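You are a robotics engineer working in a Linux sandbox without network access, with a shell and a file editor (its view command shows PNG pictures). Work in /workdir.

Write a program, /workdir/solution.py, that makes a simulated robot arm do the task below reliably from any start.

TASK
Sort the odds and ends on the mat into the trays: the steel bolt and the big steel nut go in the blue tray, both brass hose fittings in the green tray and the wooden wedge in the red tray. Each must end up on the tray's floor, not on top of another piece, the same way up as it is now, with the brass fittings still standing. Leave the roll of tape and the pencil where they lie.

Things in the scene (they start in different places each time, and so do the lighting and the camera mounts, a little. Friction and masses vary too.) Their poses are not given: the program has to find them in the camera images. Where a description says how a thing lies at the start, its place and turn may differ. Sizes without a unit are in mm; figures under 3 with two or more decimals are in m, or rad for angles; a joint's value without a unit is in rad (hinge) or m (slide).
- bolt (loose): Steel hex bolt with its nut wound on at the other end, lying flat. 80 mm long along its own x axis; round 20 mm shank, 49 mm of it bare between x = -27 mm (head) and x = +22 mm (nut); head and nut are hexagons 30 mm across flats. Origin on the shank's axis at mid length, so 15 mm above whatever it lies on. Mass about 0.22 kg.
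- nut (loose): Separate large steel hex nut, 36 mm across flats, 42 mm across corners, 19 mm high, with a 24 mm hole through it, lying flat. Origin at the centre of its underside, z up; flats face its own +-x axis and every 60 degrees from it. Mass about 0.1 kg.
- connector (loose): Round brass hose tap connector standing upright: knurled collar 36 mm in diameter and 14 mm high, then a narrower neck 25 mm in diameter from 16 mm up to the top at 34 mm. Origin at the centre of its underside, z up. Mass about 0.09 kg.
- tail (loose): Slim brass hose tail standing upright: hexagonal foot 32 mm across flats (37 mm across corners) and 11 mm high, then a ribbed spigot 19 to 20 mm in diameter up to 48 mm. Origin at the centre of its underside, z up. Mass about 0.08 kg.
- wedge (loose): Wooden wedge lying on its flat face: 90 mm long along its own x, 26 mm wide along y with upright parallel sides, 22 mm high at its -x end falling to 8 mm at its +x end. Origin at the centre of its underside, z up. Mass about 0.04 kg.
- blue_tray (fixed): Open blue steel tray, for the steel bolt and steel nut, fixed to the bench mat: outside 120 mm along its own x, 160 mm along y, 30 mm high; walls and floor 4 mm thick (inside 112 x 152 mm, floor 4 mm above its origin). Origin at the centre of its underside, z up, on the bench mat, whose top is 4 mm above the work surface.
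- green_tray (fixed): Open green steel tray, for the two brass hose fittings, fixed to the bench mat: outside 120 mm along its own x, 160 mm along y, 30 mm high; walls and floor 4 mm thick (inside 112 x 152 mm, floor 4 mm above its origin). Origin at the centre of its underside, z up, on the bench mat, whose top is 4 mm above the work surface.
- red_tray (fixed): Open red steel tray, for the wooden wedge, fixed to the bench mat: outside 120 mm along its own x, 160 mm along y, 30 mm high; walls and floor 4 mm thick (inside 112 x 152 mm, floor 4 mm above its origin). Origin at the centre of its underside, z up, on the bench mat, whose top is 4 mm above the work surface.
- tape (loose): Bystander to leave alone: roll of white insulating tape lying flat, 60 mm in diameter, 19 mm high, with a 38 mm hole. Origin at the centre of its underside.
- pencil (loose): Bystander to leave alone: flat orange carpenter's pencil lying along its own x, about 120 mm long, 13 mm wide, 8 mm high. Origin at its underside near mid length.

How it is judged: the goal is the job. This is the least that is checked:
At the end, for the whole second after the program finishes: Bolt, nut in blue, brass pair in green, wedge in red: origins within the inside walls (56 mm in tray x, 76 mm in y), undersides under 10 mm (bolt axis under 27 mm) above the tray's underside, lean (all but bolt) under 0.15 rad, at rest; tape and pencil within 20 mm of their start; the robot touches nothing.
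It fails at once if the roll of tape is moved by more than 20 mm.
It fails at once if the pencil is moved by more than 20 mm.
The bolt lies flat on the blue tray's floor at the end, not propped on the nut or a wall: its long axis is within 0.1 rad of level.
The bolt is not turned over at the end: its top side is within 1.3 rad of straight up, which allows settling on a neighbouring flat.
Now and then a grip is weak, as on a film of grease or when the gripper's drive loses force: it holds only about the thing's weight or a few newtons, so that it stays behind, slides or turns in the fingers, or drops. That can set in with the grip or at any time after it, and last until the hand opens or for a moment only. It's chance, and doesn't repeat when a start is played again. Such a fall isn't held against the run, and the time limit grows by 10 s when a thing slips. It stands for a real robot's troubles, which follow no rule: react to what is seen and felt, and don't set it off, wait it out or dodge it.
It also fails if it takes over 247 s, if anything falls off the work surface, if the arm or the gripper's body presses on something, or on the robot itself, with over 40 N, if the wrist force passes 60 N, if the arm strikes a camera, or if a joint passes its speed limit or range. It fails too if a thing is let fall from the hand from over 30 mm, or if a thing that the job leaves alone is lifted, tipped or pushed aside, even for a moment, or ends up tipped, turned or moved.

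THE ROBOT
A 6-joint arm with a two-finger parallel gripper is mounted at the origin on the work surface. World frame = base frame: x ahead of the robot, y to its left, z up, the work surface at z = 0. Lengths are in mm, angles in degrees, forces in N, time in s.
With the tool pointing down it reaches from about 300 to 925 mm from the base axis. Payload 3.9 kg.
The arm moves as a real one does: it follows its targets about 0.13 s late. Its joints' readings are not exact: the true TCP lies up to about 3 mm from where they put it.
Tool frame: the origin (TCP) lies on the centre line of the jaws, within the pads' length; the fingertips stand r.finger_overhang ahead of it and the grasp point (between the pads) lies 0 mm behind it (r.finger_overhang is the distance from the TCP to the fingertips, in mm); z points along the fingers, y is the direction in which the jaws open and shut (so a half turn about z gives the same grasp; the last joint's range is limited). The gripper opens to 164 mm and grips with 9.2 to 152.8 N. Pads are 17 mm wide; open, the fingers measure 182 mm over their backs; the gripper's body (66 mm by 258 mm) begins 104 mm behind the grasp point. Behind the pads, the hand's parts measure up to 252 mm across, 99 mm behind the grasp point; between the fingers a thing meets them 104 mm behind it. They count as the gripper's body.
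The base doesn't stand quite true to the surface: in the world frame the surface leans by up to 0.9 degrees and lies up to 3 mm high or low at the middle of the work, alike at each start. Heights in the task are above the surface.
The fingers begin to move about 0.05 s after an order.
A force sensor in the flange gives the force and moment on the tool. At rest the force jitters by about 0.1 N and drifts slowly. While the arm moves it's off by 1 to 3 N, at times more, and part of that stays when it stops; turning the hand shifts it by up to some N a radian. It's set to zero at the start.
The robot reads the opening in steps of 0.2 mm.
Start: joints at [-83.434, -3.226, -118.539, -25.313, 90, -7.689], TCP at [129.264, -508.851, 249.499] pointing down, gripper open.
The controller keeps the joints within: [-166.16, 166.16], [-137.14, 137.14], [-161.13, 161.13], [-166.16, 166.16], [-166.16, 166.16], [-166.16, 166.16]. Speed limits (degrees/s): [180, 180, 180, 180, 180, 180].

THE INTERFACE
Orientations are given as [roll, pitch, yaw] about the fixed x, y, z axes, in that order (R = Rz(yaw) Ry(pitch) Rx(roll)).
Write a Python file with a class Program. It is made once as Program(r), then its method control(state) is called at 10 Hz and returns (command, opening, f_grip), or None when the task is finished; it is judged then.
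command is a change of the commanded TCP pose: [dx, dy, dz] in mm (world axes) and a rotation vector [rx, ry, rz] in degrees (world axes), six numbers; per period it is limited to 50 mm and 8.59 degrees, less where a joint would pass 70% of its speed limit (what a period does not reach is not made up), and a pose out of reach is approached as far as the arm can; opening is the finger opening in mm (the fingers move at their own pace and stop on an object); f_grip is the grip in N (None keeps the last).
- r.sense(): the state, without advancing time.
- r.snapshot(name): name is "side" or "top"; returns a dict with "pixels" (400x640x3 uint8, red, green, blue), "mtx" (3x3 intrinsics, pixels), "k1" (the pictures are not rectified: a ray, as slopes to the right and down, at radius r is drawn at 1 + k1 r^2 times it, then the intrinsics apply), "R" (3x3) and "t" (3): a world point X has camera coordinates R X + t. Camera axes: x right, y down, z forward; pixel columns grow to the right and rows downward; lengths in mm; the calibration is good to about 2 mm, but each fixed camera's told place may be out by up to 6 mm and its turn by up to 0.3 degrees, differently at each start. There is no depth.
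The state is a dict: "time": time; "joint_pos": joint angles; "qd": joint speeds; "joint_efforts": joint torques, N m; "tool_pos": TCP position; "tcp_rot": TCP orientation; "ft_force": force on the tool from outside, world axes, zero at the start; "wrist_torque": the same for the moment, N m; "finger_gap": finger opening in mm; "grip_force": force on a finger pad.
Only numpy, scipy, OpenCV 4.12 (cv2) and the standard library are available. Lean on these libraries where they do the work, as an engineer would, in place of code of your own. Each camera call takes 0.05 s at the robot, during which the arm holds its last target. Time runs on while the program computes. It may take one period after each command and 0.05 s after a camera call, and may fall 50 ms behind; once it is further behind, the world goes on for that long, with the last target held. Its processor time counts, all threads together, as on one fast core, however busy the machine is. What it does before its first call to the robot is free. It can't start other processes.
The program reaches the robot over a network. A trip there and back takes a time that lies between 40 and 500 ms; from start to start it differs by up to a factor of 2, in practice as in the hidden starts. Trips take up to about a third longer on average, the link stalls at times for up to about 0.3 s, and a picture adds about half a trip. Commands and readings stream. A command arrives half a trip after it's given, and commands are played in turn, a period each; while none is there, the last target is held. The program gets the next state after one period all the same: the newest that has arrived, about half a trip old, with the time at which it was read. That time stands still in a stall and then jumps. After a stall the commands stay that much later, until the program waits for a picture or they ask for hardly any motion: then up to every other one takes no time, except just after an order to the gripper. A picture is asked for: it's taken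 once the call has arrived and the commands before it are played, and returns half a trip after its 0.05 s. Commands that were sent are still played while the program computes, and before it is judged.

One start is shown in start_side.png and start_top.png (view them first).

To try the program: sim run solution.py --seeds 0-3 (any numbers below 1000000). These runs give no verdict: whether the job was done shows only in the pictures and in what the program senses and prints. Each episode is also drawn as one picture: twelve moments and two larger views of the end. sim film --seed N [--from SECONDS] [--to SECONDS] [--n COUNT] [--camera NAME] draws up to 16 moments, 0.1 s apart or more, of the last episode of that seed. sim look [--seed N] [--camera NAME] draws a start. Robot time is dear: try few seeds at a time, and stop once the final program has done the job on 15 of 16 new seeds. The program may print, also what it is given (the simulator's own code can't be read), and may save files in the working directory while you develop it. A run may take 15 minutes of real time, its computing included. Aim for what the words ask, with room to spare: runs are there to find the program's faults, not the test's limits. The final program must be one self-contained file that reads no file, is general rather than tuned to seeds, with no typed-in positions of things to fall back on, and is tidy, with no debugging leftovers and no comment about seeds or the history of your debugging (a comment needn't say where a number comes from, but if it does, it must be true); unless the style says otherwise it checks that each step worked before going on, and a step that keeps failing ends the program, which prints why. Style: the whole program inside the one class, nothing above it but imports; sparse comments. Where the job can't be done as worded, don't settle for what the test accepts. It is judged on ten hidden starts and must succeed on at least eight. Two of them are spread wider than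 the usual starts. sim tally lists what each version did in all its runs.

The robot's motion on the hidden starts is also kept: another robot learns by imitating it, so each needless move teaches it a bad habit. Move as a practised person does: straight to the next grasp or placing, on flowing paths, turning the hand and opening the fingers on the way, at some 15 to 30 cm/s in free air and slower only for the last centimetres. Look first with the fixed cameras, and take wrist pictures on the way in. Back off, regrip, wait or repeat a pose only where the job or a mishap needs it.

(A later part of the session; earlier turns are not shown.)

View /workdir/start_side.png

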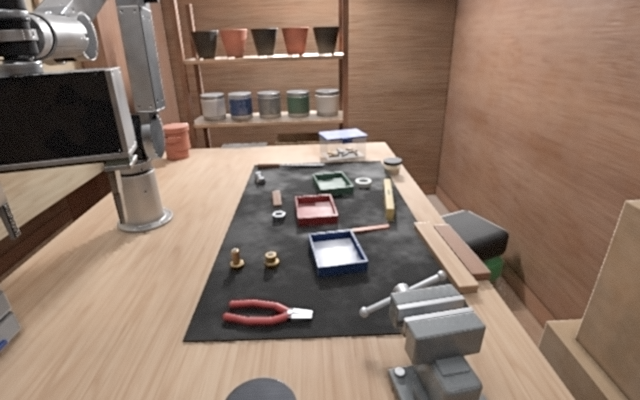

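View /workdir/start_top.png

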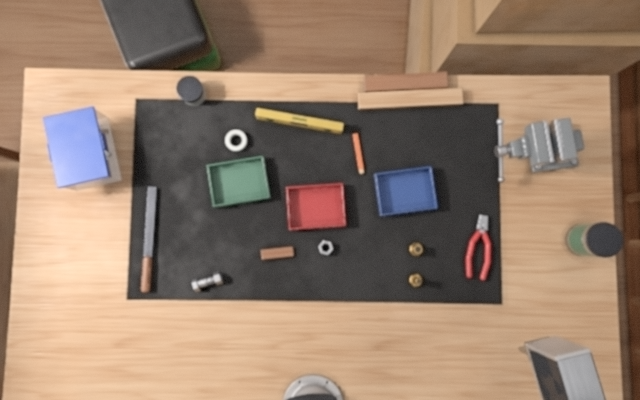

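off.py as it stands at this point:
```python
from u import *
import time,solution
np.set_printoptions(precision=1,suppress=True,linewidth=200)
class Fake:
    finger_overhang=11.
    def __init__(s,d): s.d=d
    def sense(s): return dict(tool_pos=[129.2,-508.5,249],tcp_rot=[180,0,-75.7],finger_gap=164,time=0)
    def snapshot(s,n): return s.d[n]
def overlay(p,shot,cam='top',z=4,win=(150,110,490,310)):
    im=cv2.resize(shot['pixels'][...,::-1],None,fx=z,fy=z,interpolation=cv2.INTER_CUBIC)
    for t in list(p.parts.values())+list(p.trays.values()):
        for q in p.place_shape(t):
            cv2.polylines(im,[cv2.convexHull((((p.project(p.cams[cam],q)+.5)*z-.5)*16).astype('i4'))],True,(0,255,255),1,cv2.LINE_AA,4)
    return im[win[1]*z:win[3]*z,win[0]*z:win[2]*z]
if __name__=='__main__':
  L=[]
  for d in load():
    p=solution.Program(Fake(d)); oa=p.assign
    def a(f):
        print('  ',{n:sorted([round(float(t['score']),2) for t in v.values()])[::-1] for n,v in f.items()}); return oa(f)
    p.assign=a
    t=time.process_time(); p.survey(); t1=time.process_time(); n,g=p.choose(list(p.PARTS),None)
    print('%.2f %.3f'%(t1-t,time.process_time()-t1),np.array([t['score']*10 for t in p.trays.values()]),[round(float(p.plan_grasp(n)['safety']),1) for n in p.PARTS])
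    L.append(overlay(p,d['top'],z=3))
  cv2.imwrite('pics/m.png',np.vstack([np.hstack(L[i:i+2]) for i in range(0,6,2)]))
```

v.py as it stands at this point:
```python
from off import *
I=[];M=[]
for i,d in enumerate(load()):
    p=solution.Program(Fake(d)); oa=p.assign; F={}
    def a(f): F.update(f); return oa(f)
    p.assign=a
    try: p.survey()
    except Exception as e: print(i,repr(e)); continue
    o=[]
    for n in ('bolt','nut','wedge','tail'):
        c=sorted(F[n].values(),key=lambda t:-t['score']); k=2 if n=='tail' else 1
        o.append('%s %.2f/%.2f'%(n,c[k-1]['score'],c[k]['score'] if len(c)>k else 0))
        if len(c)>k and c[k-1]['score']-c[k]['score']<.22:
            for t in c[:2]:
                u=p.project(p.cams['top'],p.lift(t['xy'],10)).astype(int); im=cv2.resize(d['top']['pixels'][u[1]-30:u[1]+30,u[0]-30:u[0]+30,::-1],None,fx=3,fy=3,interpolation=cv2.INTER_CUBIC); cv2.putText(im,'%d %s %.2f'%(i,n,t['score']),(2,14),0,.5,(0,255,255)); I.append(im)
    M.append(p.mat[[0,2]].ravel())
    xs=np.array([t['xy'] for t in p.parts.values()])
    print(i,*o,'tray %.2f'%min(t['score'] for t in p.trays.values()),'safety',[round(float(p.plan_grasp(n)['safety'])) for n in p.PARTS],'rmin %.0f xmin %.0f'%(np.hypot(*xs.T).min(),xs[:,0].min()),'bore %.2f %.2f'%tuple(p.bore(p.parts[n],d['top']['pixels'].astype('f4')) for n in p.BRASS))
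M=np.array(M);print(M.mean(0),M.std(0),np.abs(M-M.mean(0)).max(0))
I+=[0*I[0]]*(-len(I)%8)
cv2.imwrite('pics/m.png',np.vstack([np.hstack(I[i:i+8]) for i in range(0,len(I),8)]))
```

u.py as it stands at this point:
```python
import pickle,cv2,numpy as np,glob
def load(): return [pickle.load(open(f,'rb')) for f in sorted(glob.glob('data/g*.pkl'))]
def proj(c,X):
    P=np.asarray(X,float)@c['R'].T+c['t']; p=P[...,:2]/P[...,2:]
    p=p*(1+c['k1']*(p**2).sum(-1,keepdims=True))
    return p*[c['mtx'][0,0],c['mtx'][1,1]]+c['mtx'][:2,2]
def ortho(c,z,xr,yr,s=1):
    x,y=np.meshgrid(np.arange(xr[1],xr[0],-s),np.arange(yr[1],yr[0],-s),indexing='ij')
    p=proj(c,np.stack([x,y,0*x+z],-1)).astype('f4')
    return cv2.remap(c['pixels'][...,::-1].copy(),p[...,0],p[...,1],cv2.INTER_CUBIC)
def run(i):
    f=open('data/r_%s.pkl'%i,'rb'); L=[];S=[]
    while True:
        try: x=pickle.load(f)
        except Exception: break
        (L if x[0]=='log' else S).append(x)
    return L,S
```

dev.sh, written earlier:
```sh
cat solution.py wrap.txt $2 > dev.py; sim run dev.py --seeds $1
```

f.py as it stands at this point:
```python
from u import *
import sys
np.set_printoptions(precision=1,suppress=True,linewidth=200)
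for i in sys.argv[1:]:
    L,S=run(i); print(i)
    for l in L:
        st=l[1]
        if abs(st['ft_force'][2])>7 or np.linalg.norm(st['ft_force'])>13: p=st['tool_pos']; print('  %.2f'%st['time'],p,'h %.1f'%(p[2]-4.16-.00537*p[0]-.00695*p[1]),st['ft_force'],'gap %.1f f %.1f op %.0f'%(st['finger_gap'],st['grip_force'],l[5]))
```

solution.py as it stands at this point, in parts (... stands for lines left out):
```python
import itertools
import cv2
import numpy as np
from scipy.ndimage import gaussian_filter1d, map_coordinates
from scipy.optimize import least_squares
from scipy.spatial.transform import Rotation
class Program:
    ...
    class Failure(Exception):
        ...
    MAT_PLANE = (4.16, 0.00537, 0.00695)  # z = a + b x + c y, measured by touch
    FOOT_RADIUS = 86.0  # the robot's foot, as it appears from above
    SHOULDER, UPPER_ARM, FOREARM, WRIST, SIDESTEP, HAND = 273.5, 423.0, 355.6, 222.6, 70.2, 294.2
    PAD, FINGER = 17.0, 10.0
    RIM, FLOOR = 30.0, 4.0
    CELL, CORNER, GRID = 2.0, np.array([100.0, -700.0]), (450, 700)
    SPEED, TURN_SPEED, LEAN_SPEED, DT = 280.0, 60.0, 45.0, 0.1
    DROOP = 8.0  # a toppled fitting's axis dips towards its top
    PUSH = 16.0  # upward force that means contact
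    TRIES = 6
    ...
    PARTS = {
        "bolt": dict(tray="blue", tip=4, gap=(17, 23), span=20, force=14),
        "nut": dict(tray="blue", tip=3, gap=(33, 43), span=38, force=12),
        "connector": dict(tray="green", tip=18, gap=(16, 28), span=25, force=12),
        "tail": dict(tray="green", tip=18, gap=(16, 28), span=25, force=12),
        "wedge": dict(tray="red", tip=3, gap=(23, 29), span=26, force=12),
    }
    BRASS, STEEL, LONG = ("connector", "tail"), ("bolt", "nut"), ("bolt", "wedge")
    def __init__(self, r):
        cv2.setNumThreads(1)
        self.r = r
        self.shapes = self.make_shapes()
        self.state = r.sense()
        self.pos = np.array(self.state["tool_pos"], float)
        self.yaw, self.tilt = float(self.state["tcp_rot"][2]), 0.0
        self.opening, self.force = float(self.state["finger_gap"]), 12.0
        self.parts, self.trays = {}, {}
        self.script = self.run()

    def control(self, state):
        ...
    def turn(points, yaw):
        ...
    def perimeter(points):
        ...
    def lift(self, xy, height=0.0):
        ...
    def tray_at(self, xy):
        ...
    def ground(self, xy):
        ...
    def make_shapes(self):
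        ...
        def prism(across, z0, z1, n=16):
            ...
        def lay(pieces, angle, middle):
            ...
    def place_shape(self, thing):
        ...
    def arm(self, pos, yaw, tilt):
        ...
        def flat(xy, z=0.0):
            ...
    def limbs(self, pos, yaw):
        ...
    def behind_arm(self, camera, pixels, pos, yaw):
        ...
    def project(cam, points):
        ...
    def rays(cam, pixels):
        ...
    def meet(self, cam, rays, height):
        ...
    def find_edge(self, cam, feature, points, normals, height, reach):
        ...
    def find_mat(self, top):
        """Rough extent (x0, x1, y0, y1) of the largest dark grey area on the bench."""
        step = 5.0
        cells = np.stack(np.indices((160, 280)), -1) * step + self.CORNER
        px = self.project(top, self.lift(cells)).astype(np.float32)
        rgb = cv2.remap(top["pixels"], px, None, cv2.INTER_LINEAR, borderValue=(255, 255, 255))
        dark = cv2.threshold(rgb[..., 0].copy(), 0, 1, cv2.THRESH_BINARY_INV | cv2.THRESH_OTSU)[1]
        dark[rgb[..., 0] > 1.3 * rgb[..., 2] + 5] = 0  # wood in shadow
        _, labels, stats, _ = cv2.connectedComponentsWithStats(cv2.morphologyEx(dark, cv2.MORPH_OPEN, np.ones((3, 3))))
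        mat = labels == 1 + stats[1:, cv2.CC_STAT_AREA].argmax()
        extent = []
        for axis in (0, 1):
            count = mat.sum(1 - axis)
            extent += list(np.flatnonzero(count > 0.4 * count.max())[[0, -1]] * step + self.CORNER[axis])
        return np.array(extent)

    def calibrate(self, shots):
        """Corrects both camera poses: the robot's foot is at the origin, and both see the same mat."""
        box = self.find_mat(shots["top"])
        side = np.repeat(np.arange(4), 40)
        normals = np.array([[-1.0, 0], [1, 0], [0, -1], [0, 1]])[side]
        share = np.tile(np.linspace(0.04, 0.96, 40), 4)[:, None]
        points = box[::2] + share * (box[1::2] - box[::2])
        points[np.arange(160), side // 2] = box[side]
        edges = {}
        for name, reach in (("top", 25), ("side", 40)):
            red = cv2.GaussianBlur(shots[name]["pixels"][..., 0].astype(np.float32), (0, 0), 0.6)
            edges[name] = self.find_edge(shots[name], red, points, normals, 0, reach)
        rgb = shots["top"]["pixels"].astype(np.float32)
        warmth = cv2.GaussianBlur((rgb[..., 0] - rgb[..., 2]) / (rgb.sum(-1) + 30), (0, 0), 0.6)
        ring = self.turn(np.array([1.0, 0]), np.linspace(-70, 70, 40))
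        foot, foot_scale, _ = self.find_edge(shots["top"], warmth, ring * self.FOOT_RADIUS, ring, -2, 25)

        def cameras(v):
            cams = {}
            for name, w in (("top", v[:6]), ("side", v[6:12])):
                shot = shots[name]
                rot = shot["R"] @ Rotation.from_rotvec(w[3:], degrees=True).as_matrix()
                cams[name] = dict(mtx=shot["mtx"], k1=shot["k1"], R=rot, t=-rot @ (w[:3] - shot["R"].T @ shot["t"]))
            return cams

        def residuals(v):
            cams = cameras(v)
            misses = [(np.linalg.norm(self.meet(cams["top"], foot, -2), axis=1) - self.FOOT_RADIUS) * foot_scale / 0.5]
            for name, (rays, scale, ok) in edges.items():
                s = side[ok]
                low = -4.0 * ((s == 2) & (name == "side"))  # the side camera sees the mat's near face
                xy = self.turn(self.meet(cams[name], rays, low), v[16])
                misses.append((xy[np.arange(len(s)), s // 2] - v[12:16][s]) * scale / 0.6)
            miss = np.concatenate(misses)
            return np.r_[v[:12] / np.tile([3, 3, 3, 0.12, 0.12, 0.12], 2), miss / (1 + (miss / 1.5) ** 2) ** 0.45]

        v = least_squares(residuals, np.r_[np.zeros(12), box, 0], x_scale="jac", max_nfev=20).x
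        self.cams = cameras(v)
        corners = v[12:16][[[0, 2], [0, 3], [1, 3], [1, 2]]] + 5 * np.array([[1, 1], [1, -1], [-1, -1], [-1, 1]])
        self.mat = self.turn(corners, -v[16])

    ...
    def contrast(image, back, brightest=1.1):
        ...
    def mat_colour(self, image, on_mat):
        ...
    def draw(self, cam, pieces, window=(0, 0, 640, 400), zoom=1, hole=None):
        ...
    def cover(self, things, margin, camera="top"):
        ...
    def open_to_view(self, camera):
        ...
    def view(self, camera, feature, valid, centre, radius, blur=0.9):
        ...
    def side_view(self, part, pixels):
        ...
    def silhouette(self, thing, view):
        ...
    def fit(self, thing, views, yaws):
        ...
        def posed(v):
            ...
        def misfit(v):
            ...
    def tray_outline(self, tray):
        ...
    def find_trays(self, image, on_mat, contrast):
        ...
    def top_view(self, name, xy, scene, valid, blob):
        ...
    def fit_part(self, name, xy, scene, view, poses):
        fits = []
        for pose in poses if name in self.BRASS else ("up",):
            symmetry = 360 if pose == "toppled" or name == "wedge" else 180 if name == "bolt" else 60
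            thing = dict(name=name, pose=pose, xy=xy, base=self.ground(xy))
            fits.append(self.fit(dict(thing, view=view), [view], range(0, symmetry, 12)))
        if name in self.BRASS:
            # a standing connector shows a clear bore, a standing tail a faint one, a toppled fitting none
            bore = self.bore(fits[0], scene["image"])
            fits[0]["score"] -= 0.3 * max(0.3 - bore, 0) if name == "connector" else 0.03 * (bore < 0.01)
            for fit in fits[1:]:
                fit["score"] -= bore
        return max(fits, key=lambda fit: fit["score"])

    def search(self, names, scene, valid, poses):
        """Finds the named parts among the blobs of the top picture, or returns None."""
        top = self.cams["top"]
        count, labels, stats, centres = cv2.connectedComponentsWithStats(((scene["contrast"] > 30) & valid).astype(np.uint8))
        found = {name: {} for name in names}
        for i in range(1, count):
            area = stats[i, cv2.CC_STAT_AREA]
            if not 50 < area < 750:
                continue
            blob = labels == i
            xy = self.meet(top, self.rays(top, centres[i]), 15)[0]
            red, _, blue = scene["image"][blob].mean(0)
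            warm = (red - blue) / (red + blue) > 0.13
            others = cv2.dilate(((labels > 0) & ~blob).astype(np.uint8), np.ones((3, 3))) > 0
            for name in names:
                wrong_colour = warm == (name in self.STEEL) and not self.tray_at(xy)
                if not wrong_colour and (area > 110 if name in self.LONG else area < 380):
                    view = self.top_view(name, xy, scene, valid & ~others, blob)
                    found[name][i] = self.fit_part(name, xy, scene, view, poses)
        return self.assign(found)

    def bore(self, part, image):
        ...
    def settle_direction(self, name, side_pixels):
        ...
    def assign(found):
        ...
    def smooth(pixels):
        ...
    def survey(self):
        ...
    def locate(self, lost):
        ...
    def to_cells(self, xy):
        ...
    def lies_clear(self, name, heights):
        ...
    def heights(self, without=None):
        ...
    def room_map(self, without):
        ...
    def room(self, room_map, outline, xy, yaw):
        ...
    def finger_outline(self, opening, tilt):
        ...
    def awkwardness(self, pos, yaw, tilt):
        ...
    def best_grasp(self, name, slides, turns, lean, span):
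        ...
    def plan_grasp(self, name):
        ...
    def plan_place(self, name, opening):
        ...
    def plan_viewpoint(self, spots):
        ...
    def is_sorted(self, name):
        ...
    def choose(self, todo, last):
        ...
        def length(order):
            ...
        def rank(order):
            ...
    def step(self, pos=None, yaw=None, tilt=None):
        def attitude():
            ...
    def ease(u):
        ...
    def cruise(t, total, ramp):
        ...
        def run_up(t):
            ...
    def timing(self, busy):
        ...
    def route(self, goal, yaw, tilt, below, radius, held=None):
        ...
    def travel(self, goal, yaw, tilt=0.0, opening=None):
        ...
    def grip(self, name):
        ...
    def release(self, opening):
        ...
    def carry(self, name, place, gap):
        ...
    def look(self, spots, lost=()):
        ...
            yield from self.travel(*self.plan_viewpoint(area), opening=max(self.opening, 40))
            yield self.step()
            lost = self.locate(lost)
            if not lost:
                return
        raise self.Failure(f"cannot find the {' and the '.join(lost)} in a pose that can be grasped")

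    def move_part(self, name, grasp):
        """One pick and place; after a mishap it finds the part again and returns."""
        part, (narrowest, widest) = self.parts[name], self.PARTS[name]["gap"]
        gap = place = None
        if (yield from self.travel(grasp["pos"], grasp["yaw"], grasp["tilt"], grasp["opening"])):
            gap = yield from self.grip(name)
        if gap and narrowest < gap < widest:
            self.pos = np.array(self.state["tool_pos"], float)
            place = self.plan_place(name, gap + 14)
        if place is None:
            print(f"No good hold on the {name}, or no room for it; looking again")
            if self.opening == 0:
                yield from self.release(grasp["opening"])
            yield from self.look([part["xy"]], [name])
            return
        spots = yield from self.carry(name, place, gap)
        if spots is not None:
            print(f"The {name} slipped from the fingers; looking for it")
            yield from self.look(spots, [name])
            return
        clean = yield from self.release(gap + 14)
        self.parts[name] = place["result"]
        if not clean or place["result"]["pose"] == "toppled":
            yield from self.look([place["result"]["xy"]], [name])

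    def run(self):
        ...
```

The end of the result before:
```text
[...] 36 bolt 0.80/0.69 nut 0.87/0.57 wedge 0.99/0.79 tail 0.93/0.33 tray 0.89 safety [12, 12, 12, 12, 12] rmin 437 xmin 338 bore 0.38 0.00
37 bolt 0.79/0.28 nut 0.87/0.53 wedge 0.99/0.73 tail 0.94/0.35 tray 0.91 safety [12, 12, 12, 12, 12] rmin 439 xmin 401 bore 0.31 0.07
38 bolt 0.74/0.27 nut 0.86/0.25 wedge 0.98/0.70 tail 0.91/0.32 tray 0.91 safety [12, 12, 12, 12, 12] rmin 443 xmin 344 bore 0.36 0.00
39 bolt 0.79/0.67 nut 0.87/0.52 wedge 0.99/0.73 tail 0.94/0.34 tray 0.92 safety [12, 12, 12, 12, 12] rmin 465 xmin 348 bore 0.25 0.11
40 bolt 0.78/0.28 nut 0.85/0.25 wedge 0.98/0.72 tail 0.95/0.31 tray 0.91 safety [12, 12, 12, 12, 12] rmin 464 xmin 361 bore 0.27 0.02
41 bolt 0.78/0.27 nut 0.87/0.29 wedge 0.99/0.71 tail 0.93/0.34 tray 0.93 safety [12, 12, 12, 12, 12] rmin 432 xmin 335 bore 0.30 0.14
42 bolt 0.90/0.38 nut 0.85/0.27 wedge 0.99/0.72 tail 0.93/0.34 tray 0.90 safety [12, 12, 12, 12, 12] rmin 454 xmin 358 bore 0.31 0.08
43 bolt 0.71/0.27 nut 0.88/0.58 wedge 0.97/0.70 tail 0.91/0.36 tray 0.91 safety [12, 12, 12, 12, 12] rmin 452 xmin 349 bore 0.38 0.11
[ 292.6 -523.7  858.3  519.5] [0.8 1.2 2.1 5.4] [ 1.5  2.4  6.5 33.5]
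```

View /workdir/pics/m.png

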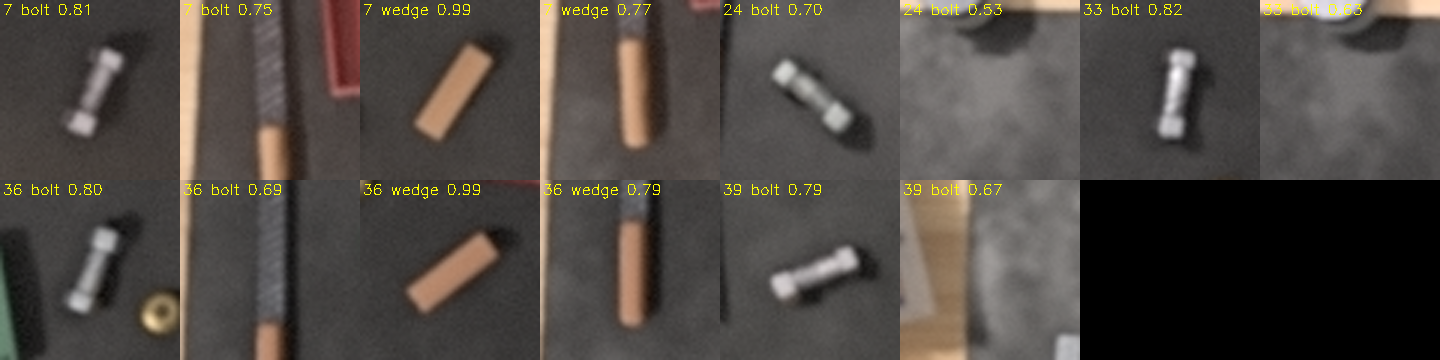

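```bash
cd /workdir; cat > v2.py <<'E'
from off import *
I=[];D=load()
for i,d in enumerate(D):
    p=solution.Program(Fake(d)); b=p.find_mat(d['top']); p.survey(); m=p.mat[[0,2]].ravel()
    c=p.contrast(p.smooth(d['top']['pixels']),p.background)
    print(i,b,m,[int(np.percentile(c[p.cover([t],0)],75)) for t in p.parts.values()])
    if np.abs(m-[292.6,-523.7,858,520.5]).max()>4 or i==22: I.append(d['top']['pixels'][...,::-1])
cv2.imwrite('pics/m.png',np.hstack(I))
E
python3 v2.py
```

View /workdir/pics/m.png

```text
0 [ 290.  850. -510.  525.] [ 291.8 -522.   856.8  521.5] [139, 147, 124, 119, 162]
1 [ 290.  855. -525.  525.] [ 291.7 -525.   859.7  519.4] [141, 145, 140, 108, 118]
2 [ 290.  850. -515.  525.] [ 291.4 -523.7  857.8  517.6] [134, 145, 128, 105, 127]
3 [ 295.  855. -520.  520.] [ 293.4 -523.8  859.6  521.5] [129, 144, 139, 133, 162]
4 [ 290.  855. -530.  520.] [ 293.4 -524.1  857.8  519.9] [197, 136, 120, 108, 124]
5 [ 295.  850. -520.  520.] [ 291.3 -524.   857.6  518.9] [109, 121, 123, 121, 120]
6 [ 295.  850. -520.  520.] [ 293.3 -521.9  856.3  521.5] [168, 140, 114, 157, 128]
7 [ 295.  850. -520.  520.] [ 292.8 -522.5  853.7  520.8] [138, 152, 81, 88, 140]
8 [ 295.  850. -525.  515.] [ 292.  -524.9  861.7  519.5] [178, 154, 112, 99, 135]
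9 [ 300.  860. -515.  525.] [ 292.5 -523.9  857.1  520.4] [124, 147, 106, 78, 155]
10 [ 290.  840. -520.  520.] [ 294.  -522.6  857.   520.6] [154, 157, 98, 109, 147]
11 [ 290.  850. -515.  525.] [ 293.3 -522.   857.1  521.4] [134, 132, 135, 134, 129]
12 [ 295.  855. -530.  510.] [ 292.7 -524.3  858.7  519. ] [156, 181, 110, 126, 143]
13 [ 290.  845. -525.  525.] [ 292.3 -525.1  851.8  521.2] [187, 156, 99, 101, 109]
14 [ 290.  855. -525.  490.] [ 292.2 -524.9  859.   486. ] [123, 133, 141, 133, 128]
15 [ 290.  850. -525.  515.] [ 292.4 -523.6  858.   518.9] [116, 121, 86, 89, 101]
16 [ 300.  850. -510.  530.] [ 291.3 -523.3  852.6  515.8] [178, 178, 129, 141, 155]
17 [ 300.  860. -520.  525.] [ 293.  -524.7  859.1  521.7] [102, 142, 117, 122, 125]
18 [ 295.  855. -530.  510.] [ 292.8 -523.3  857.   518.7] [153, 141, 99, 121, 124]
19 [ 290.  855. -515.  530.] [ 291.4 -525.   860.8  519.2] [145, 174, 121, 137, 154]
20 [ 295.  855. -510.  530.] [ 292.9 -524.   860.3  522.6] [158, 173, 123, 156, 160]
21 [ 285.  855. -525.  525.] [ 293.4 -524.2  859.5  522. ] [190, 135, 107, 118, 151]
22 [ 285.  845. -515.  525.] [ 292.5 -521.8  857.   519.2] [172, 129, 119, 143, 152]
23 [ 290.  845. -520.  520.] [ 291.6 -524.6  861.   518.1] [120, 137, 119, 89, 141]
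24 [ 300.  860. -520.  525.] [ 293.3 -525.4  860.5  524. ] [107, 155, 142, 148, 139]
25 [ 300.  855. -510.  530.] [ 294.  -522.5  856.7  521.3] [147, 132, 109, 138, 125]
26 [ 290.  855. -520.  520.] [ 292.5 -525.1  860.7  521.3] [200, 172, 143, 143, 159]
27 [ 290.  850. -520.  520.] [ 292.1 -523.2  858.2  519.3] [206, 151, 132, 105, 141]
28 [ 295.  855. -520.  515.] [ 293.2 -523.5  858.4  520.5] [147, 143, 104, 119, 157]
29 [ 290.  845. -510.  530.] [ 291.5 -524.4  859.4  520.2] [123, 134, 103, 124, 158]
30 [ 290.  855. -515.  530.] [ 293.6 -522.4  859.9  521.8] [205, 154, 102, 112, 104]
31 [ 295.  855. -520.  525.] [ 293.5 -522.7  857.9  522.6] [139, 145, 139, 134, 126]
32 [ 295.  855. -525.  515.] [ 291.5 -521.9  856.9  516.6] [141, 137, 118, 84, 141]
33 [ 295.  855. -525.  515.] [ 291.9 -522.2  857.   519.5] [184, 183, 100, 157, 139]
34 [ 295.  850. -525.  515.] [ 293.5 -523.9  859.2  520.3] [157, 181, 145, 143, 149]
35 [ 285.  850. -530.  515.] [ 292.7 -524.7  858.8  520.5] [161, 153, 105, 99, 111]
36 [ 290.  850. -530.  510.] [ 293.5 -521.2  857.   519.7] [138, 175, 101, 113, 142]
37 [ 290.  855. -520.  520.] [ 293.  -521.5  856.5  520.6] [210, 182, 112, 131, 164]
38 [ 300.  860. -515.  525.] [ 294.1 -524.5  860.6  523.5] [120, 144, 122, 122, 123]
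39 [ 305.  865. -520.  525.] [ 292.4 -524.   860.2  519.4] [148, 141, 99, 90, 125]
40 [ 290.  855. -520.  520.] [ 291.7 -525.5  860.5  520.4] [125, 138, 91, 91, 126]
41 [ 285.  845. -520.  520.] [ 292.2 -524.2  859.4  518.6] [146, 128, 150, 117, 148]
42 [ 300.  855. -515.  520.] [ 291.7 -525.2  861.2  520.8] [190, 156, 102, 111, 124]
43 [ 295.  850. -530.  510.] [ 293.2 -523.6  859.1  520.8] [134, 118, 125, 112, 108]
```

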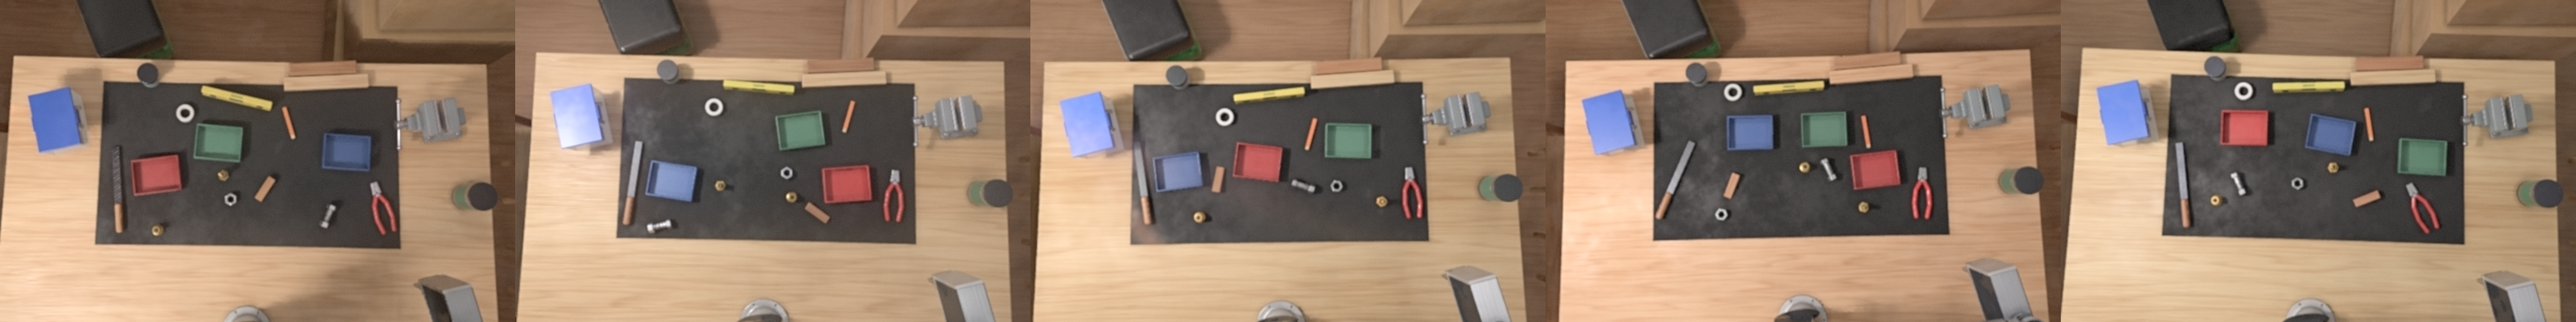

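```bash
cd /workdir; python3 - <<'E'
s=open('solution.py').read()
def sub(a,b):
    global s
    assert s.count(a)==1,a
    s=s.replace(a,b)
sub("count > 0.4 * count.max()","count > 0.25 * count.max()")
sub('''        rgb = shots["top"]["pixels"].astype(np.float32)
        warmth''','''        rays, _, ok = edges["top"]
        outward = (self.meet(shots["top"], rays, 0) * normals[ok]).sum(1)
        for s in np.unique(side[ok]):  # things on the mat can only put an edge too far in
            box[s] = np.percentile(outward[side[ok] == s], 75) * normals[40 * s].sum()
        rgb = shots["top"]["pixels"].astype(np.float32)
        warmth''')
sub('''                    found[name][i] = self.fit_part(name, xy, scene, view, poses)
''','''                    found[name][i] = self.fit_part(name, xy, scene, view, poses)
                    found[name][i]["score"] *= boldness
''')
sub('''            others = cv2.dilate(((labels''','''            # glare on the mat is fainter than any part
            boldness = min(1, np.percentile(scene["contrast"][blob], 75) / (35 if self.tray_at(xy) else 75))
            others = cv2.dilate(((labels''')
sub('''            self.pos = np.array(self.state["tool_pos"], float)
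            place''','''            if name in self.BRASS:
                name = self.tell_fittings_apart(name, gap)
            self.pos = np.array(self.state["tool_pos"], float)
            place''')
sub('''    def move_part(''','''    def tell_fittings_apart(self, name, gap):
        """The finger gap tells the held fitting's name more surely than the pictures do."""
        actual = "tail" if gap < 22 else "connector"
        if actual != name:
            self.parts[name], self.parts[actual] = dict(self.parts[actual], name=name), dict(self.parts[name], name=actual)
        return actual

    def move_part(''')
open('solution.py','w').write(s)
E
python3 v.py | awk '{print $1,$3,$5,$7,$9,$11}' | column -c 200; python3 v.py | tail -1; sh dev.sh 10,13-15 2>&1 | head -3
```

```text
[ 292.7 -523.8  858.9  520.4] [0.8 1.1 1.4 1.6] [1.7 2.5 2.8 4.5]
seed 10: ran (39.53 s, 0.4 s of it while the program computed)
  peaks (forces smoothed over 0.04 s; joint_speed as a share of its limit): {'wrist_N': 7.5, 'joint_speed': 0.4}
  printed:
bash: column: command not found
```

```bash
cd /workdir; python3 v.py | awk '{printf "%s %s %s %s %s | ", $1,$3,$5,$7,$9} NR%3==0{print ""}'; sim tally; ls -t data | head -5; ls -t pics | head -5
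```

```text
0 0.86/0.27 0.85/0.26 0.99/0.73 0.94/0.34 | 1 0.79/0.27 0.82/0.26 0.99/0.69 0.94/0.34 | 2 0.85/0.28 0.84/0.27 0.99/0.75 0.93/0.36 | 
3 0.82/0.29 0.85/0.28 0.98/0.73 0.90/0.37 | 4 0.79/0.28 0.87/0.29 0.99/0.71 0.94/0.37 | 5 0.74/0.27 0.85/0.41 0.99/0.74 0.91/0.35 | 
6 0.76/0.28 0.87/0.27 0.98/0.67 0.90/0.30 | 7 0.81/0.45 0.83/0.57 0.99/0.77 0.92/0.33 | 8 0.91/0.28 0.79/0.26 0.98/0.73 0.93/0.34 | 
9 0.78/0.27 0.86/0.24 0.99/0.74 0.91/0.32 | 10 0.84/0.28 0.86/0.26 0.99/0.72 0.94/0.35 | 11 0.79/0.27 0.88/0.25 0.99/0.70 0.94/0.34 | 
12 0.87/0.29 0.86/0.27 0.98/0.71 0.94/0.36 | 13 0.83/0.27 0.84/0.26 0.99/0.68 0.90/0.34 | 14 0.79/0.28 0.88/0.27 0.98/0.75 0.95/0.35 | 
15 0.69/0.28 0.87/0.27 0.99/0.71 0.92/0.35 | 16 0.86/0.28 0.86/0.29 0.99/0.69 0.93/0.35 | 17 0.71/0.28 0.82/0.26 0.98/0.73 0.91/0.36 | 
18 0.81/0.28 0.87/0.26 0.99/0.72 0.96/0.35 | 19 0.78/0.28 0.81/0.38 0.99/0.73 0.91/0.32 | 20 0.77/0.50 0.87/0.52 0.99/0.74 0.91/0.35 | 
21 0.85/0.28 0.81/0.52 0.99/0.71 0.94/0.36 | 22 0.73/0.28 0.86/0.29 0.99/0.69 0.95/0.34 | 23 0.71/0.27 0.85/0.25 0.99/0.70 0.93/0.34 | 
24 0.70/0.27 0.83/0.27 0.98/0.73 0.93/0.35 | 25 0.81/0.28 0.85/0.25 0.99/0.70 0.92/0.36 | 26 0.86/0.28 0.81/0.26 0.99/0.73 0.94/0.36 | 
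27 0.83/0.27 0.81/0.25 0.99/0.74 0.92/0.35 | 28 0.82/0.27 0.87/0.25 0.99/0.72 0.92/0.33 | 29 0.74/0.25 0.85/0.32 0.99/0.70 0.92/0.34 | 
30 0.83/0.28 0.82/0.44 0.99/0.71 0.91/0.40 | 31 0.82/0.29 0.83/0.45 0.98/0.71 0.92/0.34 | 32 0.86/0.28 0.87/0.27 0.99/0.69 0.93/0.31 | 
33 0.82/0.29 0.83/0.27 0.99/0.74 0.94/0.31 | 34 0.83/0.36 0.85/0.26 0.99/0.71 0.93/0.33 | 35 0.83/0.29 0.84/0.28 0.99/0.71 0.94/0.34 | 
36 0.80/0.41 0.87/0.57 0.99/0.79 0.93/0.33 | 37 0.79/0.28 0.87/0.49 0.99/0.73 0.94/0.35 | 38 0.74/0.27 0.86/0.25 0.98/0.70 0.91/0.32 | 
39 0.79/0.56 0.87/0.45 0.99/0.73 0.94/0.34 | 40 0.78/0.28 0.85/0.25 0.98/0.72 0.95/0.31 | 41 0.78/0.27 0.87/0.29 0.99/0.71 0.93/0.34 | 
42 0.90/0.38 0.85/0.27 0.99/0.72 0.93/0.34 | 43 0.71/0.27 0.88/0.46 0.97/0.70 0.91/0.36 | [ -523.8 520.4] 1.1 1.6] | 
version 1, grab.py: 2 runs, on seeds 0-1; peak wrist force 0 N, highest fall 0 mm, largest shift of a thing to be left alone 0 mm
version 2, grab.py: 10 runs, on seeds 2-11; peak wrist force 0 N, highest fall 0 mm, largest shift of a thing to be left alone 0 mm
version 3, explore.py: 1 runs, on seeds 0; peak wrist force 61 N, highest fall 0 mm, largest shift of a thing to be left alone 0 mm
version 4, explore.py: 1 runs, on seeds 0; peak wrist force 71 N, highest fall 0 mm, largest shift of a thing to be left alone 0 mm
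version 5, explore.py: 1 runs, on seeds 1; peak wrist force 21 N, highest fall 0 mm, largest shift of a thing to be left alone 0 mm
version 6, dev.py: 4 runs, on seeds 0-3; peak wrist force 9 N, highest fall 0 mm, largest shift of a thing to be left alone 0 mm
version 7, dev.py: 4 runs, on seeds 4-7; peak wrist force 30 N, highest fall 2 mm, largest shift of a thing to be left alone 0 mm
version 8, dev.py: 8 runs, on seeds 8-15; peak wrist force 66 N, highest fall 5 mm, largest shift of a thing to be left alone 0 mm
version 9, grab.py: 32 runs, on seeds 100-131; peak wrist force 0 N, highest fall 0 mm, largest shift of a thing to be left alone 0 mm
version 10, dev.py: 4 runs, on seeds 10,13-15; peak wrist force 25 N, highest fall 0 mm, largest shift of a thing to be left alone 0 mm
The program as it stands hasn't run.
r_4ee79.pkl
r_313ef.pkl
r_c91d8.pkl
r_759be.pkl
gxabd43f.pkl
m.png
m2.png
film_31_15.png
film_31_14.png
film_31_13.png
```

```bash
cd /workdir; sed -i "s/abs(st\['ft_force'\]\[2\])>7 or np.linalg.norm(st\['ft_force'\])>13/abs(st['ft_force'][2])>9 or np.linalg.norm(st['ft_force'])>16/" f.py; python3 f.py 4ee79 313ef c91d8 759be
cat > fin.py <<'E'
from off import *
import sys,os
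ids=[os.path.basename(f)[2:7] for f in sorted(glob.glob('data/r_*'),key=os.path.getmtime)[-int(sys.argv[1]):]]; I=[]
for i in ids:
    L,S=run(i); last=[s for s in S if s[0]=='top'][-1]
    ev=[(round(b[1]['time'],1)) for a,b in zip(L,L[1:]) if b[5]==0 and a[5]>0]
    print(i,'T %.1f'%L[-1][1]['time'],'grips',len(ev),'pics',len(S))
    im=cv2.resize(last[1]['pixels'][90:310,130:510,::-1],None,fx=1.7,fy=1.7,interpolation=cv2.INTER_CUBIC); cv2.putText(im,i,(5,20),0,.7,(0,255,255),2); I.append(im)
I+=[0*I[0]]*(-len(I)%3)
cv2.imwrite('pics/m.png',np.vstack([np.hstack(I[i:i+3]) for i in range(0,len(I),3)]))
E
python3 fin.py 4
```

View /workdir/pics/m.png

```text
4ee79
  14.07 [ 609.5 -339.2   28.4] h 23.3 [-2.2 -1.3 20.5] gap 19.5 f 14.0 op 34
  14.16 [ 610.3 -339.8   28.3] h 23.2 [-3.7 -0.1 24.5] gap 19.5 f 14.0 op 34
313ef
c91d8
759be
759be T 32.6 grips 5 pics 3
c91d8 T 33.4 grips 5 pics 3
313ef T 37.3 grips 5 pics 3
4ee79 T 36.9 grips 5 pics 4
```

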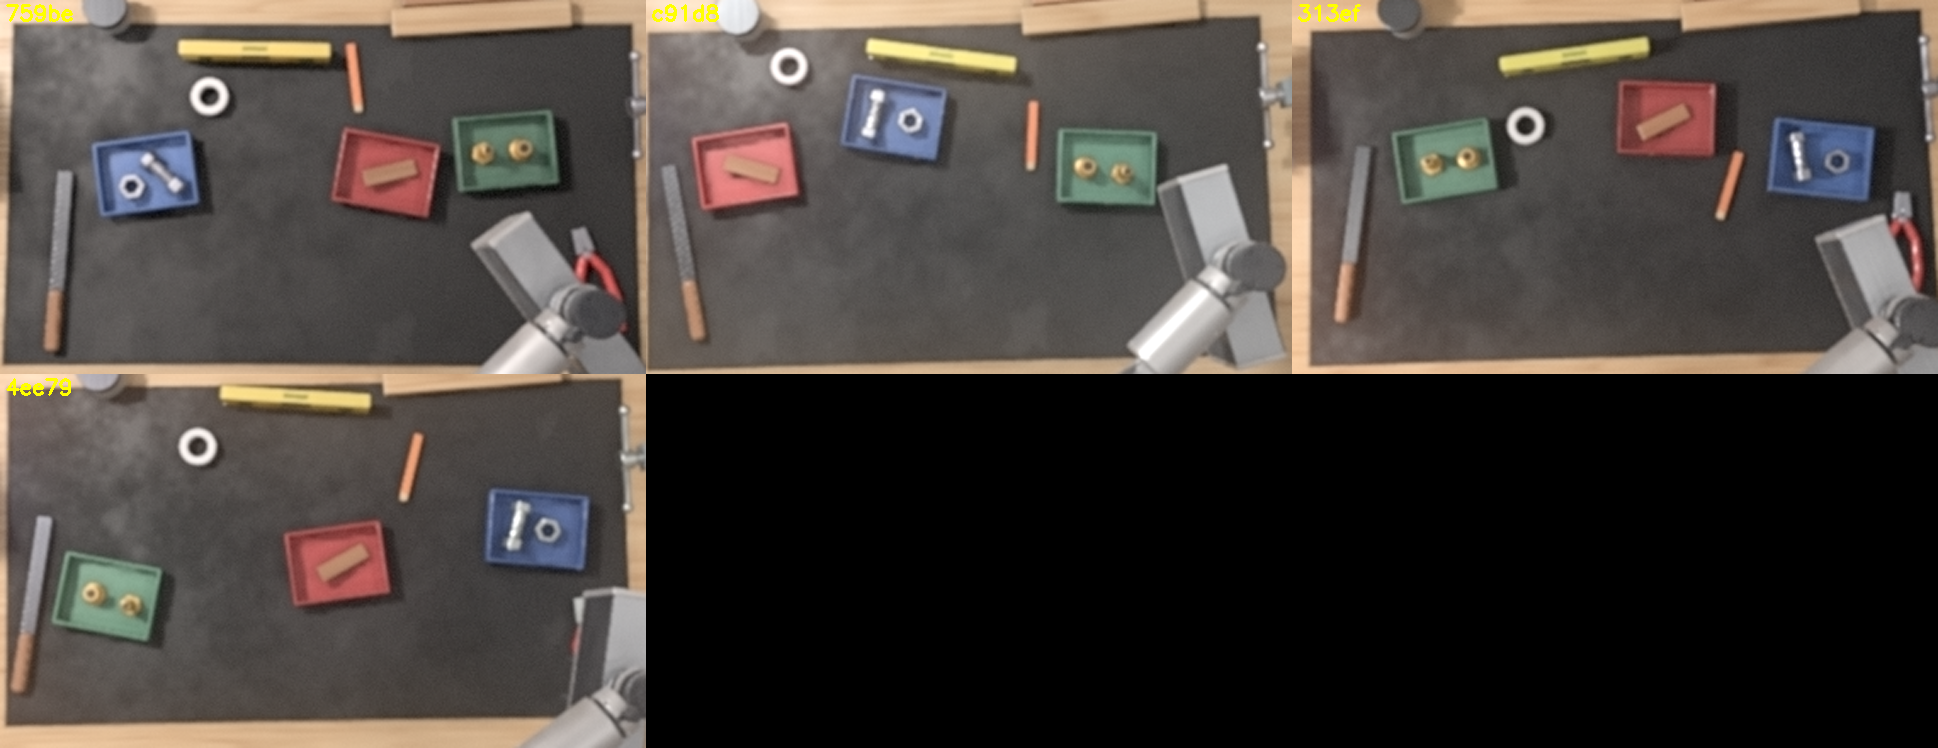

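```bash
cd /workdir; cat > v3.py <<'E'
from u import *
for fn in sorted(glob.glob('data/r_*.pkl')):
    L,S=run(fn[7:-4]); n=0
    for a,b in zip(L,L[1:]):
        s=b[1]
        if b[5]==0 and 15<s['finger_gap']<38 and abs(s['finger_gap']-a[1]['finger_gap'])<.5 and s['time']>a[1]['time'] and s['grip_force']<9 and a[1]['grip_force']>0: print(fn[7:-4],round(s['time'],1),round(s['grip_force'],1),s['tool_pos'].round(),end=' | ')
E
python3 v3.py; cat > drop.txt <<'E'
Logged = Program
class Program(Logged):
    dropped = ()
    def carry(s, n, p, g):
        rng = np.random.default_rng(); gen = Logged.carry(s, n, p, g); k = 0; at = -9
        if n not in s.dropped and rng.random() < .7:
            s.dropped += (n,); N = len(s.route(p['pos'], p['yaw'], p['tilt'], p['below'], p['radius'], n)); at = rng.integers(5, max(6, N - 13)); print('DROP', n, at, N, end=' ')
        while True:
            try: c = next(gen)
            except StopIteration as e: return e.value
            yield (c[0], g + 3, c[2]) if at <= k < at + 2 else c
            k += 1
E
sh dev.sh 16-19 drop.txt
```

```text
1b1f5 11.3 7.5 [487.  20.  21.] | 1b1f5 11.4 7.5 [487.  20.  21.] | 1b1f5 11.5 7.4 [487.  20.  20.] | 1b1f5 11.6 7.4 [487.  20.  20.] | 1b1f5 11.7 7.4 [486.  20.  21.] | 1b1f5 11.8 7.4 [485.  20.  24.] | 1b1f5 11.9 7.4 [485.  20.  33.] | 2bdbc 4.9 2.9 [ 398. -273.   19.] | 2bdbc 5.0 1.1 [ 398. -273.   19.] | 2bdbc 5.1 1.0 [ 398. -273.   19.] | 2bdbc 5.2 1.0 [ 398. -273.   19.] | 2bdbc 5.3 1.0 [ 398. -273.   19.] | 2bdbc 5.4 1.0 [ 397. -272.   19.] | 2bdbc 5.5 1.1 [ 397. -272.   23.] | 6059a 51.8 0.0 [622. 293.  30.] | 6059a 66.1 0.0 [613. 284.  29.] | 6059a 70.8 1.1 [612. 281.  32.] | 6059a 70.9 0.1 [609. 280.  28.] | 6fc8f 17.0 6.6 [456. 233.  37.] | 6fc8f 17.1 6.4 [456. 233.  37.] | 6fc8f 17.2 6.4 [456. 233.  37.] | 6fc8f 17.3 6.4 [456. 232.  37.] | 6fc8f 17.4 6.4 [455. 232.  38.] | 6fc8f 17.5 6.4 [455. 232.  43.] | seed 16: ran (45.15 s, 0.7 s of it while the program computed)
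  peaks (forces smoothed over 0.04 s; joint_speed as a share of its limit): {'wrist_N': 7.41, 'joint_speed': 0.39}
  printed:
    id c806f
    4.5 grip nut 36.0 op 0.0 tilt 0; carried 2.0 
    9.6 grip wedge 25.8 op 0.0 tilt 0; DROP wedge 7 26 carried 1.6 LOST at z 86, 213 from goal
    The wedge slipped from the fingers; looking for it
    12.1 look ['wedge'] [] [('wedge', 'up', array([ 444.2, -112.5]), 279, 0.98)] min 0.82
    15.7 grip wedge 25.8 op 0.0 tilt 0; carried 2.7 
    21.3 grip connector 24.7 op 0.0 tilt 0; DROP connector 7 23 carried 1.6 LOST at z 84, 180 from goal
    The connector slipped from the fingers; looking for it
    23.7 look ['connector'] [] [('connector', 'up', array([553.8,  13.2]), 46, 0.96)] min 0.82
    26.7 grip connector 24.7 op 0.0 tilt 0; carried 2.3 
    32.3 grip tail 18.7 op 0.0 tilt 0; carried 2.3 
    38.0 grip bolt 19.5 op 0.0 tilt 0; carried 3.2 
    43.1 look () [] [] min 0.82
    All five parts are in their trays
seed 17: ran (60.14 s, 0.79 s of it while the program computed)
  peaks (forces smoothed over 0.04 s; joint_speed as a share of its limit): {'wrist_N': 8.71, 'joint_speed': 0.45}
  printed:
    id 092b2
    4.6 grip tail 18.7 op 0.0 tilt 0; DROP tail 5 21 carried 1.5 LOST at z 81, 168 from goal
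    The tail slipped from the fingers; looking for it
    7.7 look ['tail'] [] [('tail', 'up', array([ 397.8, -356.4]), 40, 0.94)] min 0.77
    11.2 grip tail 18.7 op 0.0 tilt 0; carried 2.2 
    17.6 grip wedge 25.8 op 0.0 tilt 0; DROP wedge 6 22 carried 1.6 LOST at z 70, 169 from goal
    The wedge slipped from the fingers; looking for it
    20.1 look ['wedge'] [] [('wedge', 'up', array([516. , 124.9]), 65, 0.97)] min 0.77
    24.0 grip wedge 25.8 op 0.0 tilt 0; carried 2.2 
    30.2 grip bolt 19.5 op 0.0 tilt 0; carried 3.3 
    36.5 grip nut 36.0 op 0.0 tilt 0; carried 2.2 
    41.8 grip connector 24.7 op 0.0 tilt 0; DROP connector 5 19 carried 1.5 LOST at z 82, 121 from goal
    The connector slipped from the fingers; looking for it
    44.8 look ['connector'] [] [('connector', 'toppled', array([ 542.2, -128.4]), 56, 0.97)] min 0.80
    50.1 grip connector 24.5 op 0.0 tilt -45; carried 4.4 
    58.0 look () [] [] min 0.81
    All five parts are in their trays
seed 18: ran (54.33 s, 0.67 s of it while the program computed)
  peaks (forces smoothed over 0.04 s; joint_speed as a share of its limit): {'wrist_N': 7.56, 'joint_speed': 0.39}
  printed:
    id 510ef
    4.5 grip connector 24.5 op 0.0 tilt 0; carried 2.4 
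    10.5 grip nut 36.0 op 0.0 tilt 0; DROP nut 6 20 carried 1.7 LOST at z 68, 102 from goal
    The nut slipped from the fingers; looking for it
    13.7 look ['nut'] [] [('nut', 'up', array([491.8, -64.5]), 4, 0.84)] min 0.82
    17.1 grip nut 36.0 op 0.0 tilt 0; carried 2.1 
    22.9 grip wedge 25.8 op 0.0 tilt 0; DROP wedge 5 22 carried 1.5 LOST at z 70, 140 from goal
    The wedge slipped from the fingers; looking for it
    25.8 look ['wedge'] [] [('wedge', 'up', array([444.3, 235.4]), 171, 0.97)] min 0.79
    29.0 grip wedge 26.0 op 0.0 tilt 0; carried 2.3 
    34.5 grip bolt 19.5 op 0.0 tilt 0; carried 3.0 
    40.8 grip tail 18.7 op 0.0 tilt 0; DROP tail 9 23 carried 2.0 LOST at z 82, 103 from goal
    The tail slipped from the fingers; looking for it
    44.3 look ['tail'] [] [('tail', 'up', array([536.9, -57.4]), -1, 0.96)] min 0.79
    47.9 grip tail 18.7 op 0.0 tilt 0; carried 2.1 
    52.0 look () [] [] min 0.78
    All five parts are in their trays
seed 19: ran (67.13 s, 0.72 s of it while the program computed)
  peaks (forces smoothed over 0.04 s; joint_speed as a share of its limit): {'wrist_N': 9.54, 'joint_speed': 0.41}
  printed:
    id b5600
    4.4 grip nut 36.0 op 0.0 tilt 0; DROP nut 7 42 carried 1.7 LOST at z 84, 649 from goal
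    The nut slipped from the fingers; looking for it
    7.0 look ['nut'] [] [('nut', 'up', array([ 398.1, -393. ]), 15, 0.83)] min 0.81
    10.7 grip nut 36.5 op 0.0 tilt 0; carried 4.2 
    18.1 grip bolt 19.5 op 0.0 tilt 0; DROP bolt 5 21 carried 1.5 LOST at z 71, 160 from goal
    The bolt slipped from the fingers; looking for it
    20.6 look ['bolt'] [] [('bolt', 'up', array([530.6, 182.2]), 159, 0.75)] min 0.75
    23.8 grip bolt 19.5 op 0.0 tilt 0; carried 2.1 
    28.8 grip connector 24.7 op 0.0 tilt 0; DROP connector 17 37 carried 2.7 LOST at z 83, 278 from goal
    The connector slipped from the fingers; looking for it
    32.9 look ['connector'] [] [('connector', 'toppled', array([500.1, 103.7]), 44, 0.92)] min 0.81
    38.8 grip connector 24.5 op 0.0 tilt 45; carried 5.1 
    48.1 grip tail 18.7 op 0.0 tilt 0; DROP tail 5 19 carried 1.5 LOST at z 81, 115 from goal
    The tail slipped from the fingers; looking for it
    51.2 look ['tail'] [] [('tail', 'up', array([ 428.9, -264.8]), 36, 0.97)] min 0.81
    54.4 grip tail 18.7 op 0.0 tilt 0; carried 2.0 
    60.7 grip wedge 25.8 op 0.0 tilt 0; carried 2.2 
    64.9 look () [] [] min 0.81
    All five parts are in their trays
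seed 16 drawn, picture: /workdir/pics/film_71_16.png
seed 17 drawn, picture: /workdir/pics/film_71_17.png
seed 18 drawn, picture: /workdir/pics/film_71_18.png
seed 19 drawn, picture: /workdir/pics/film_71_19.png
4 run
```

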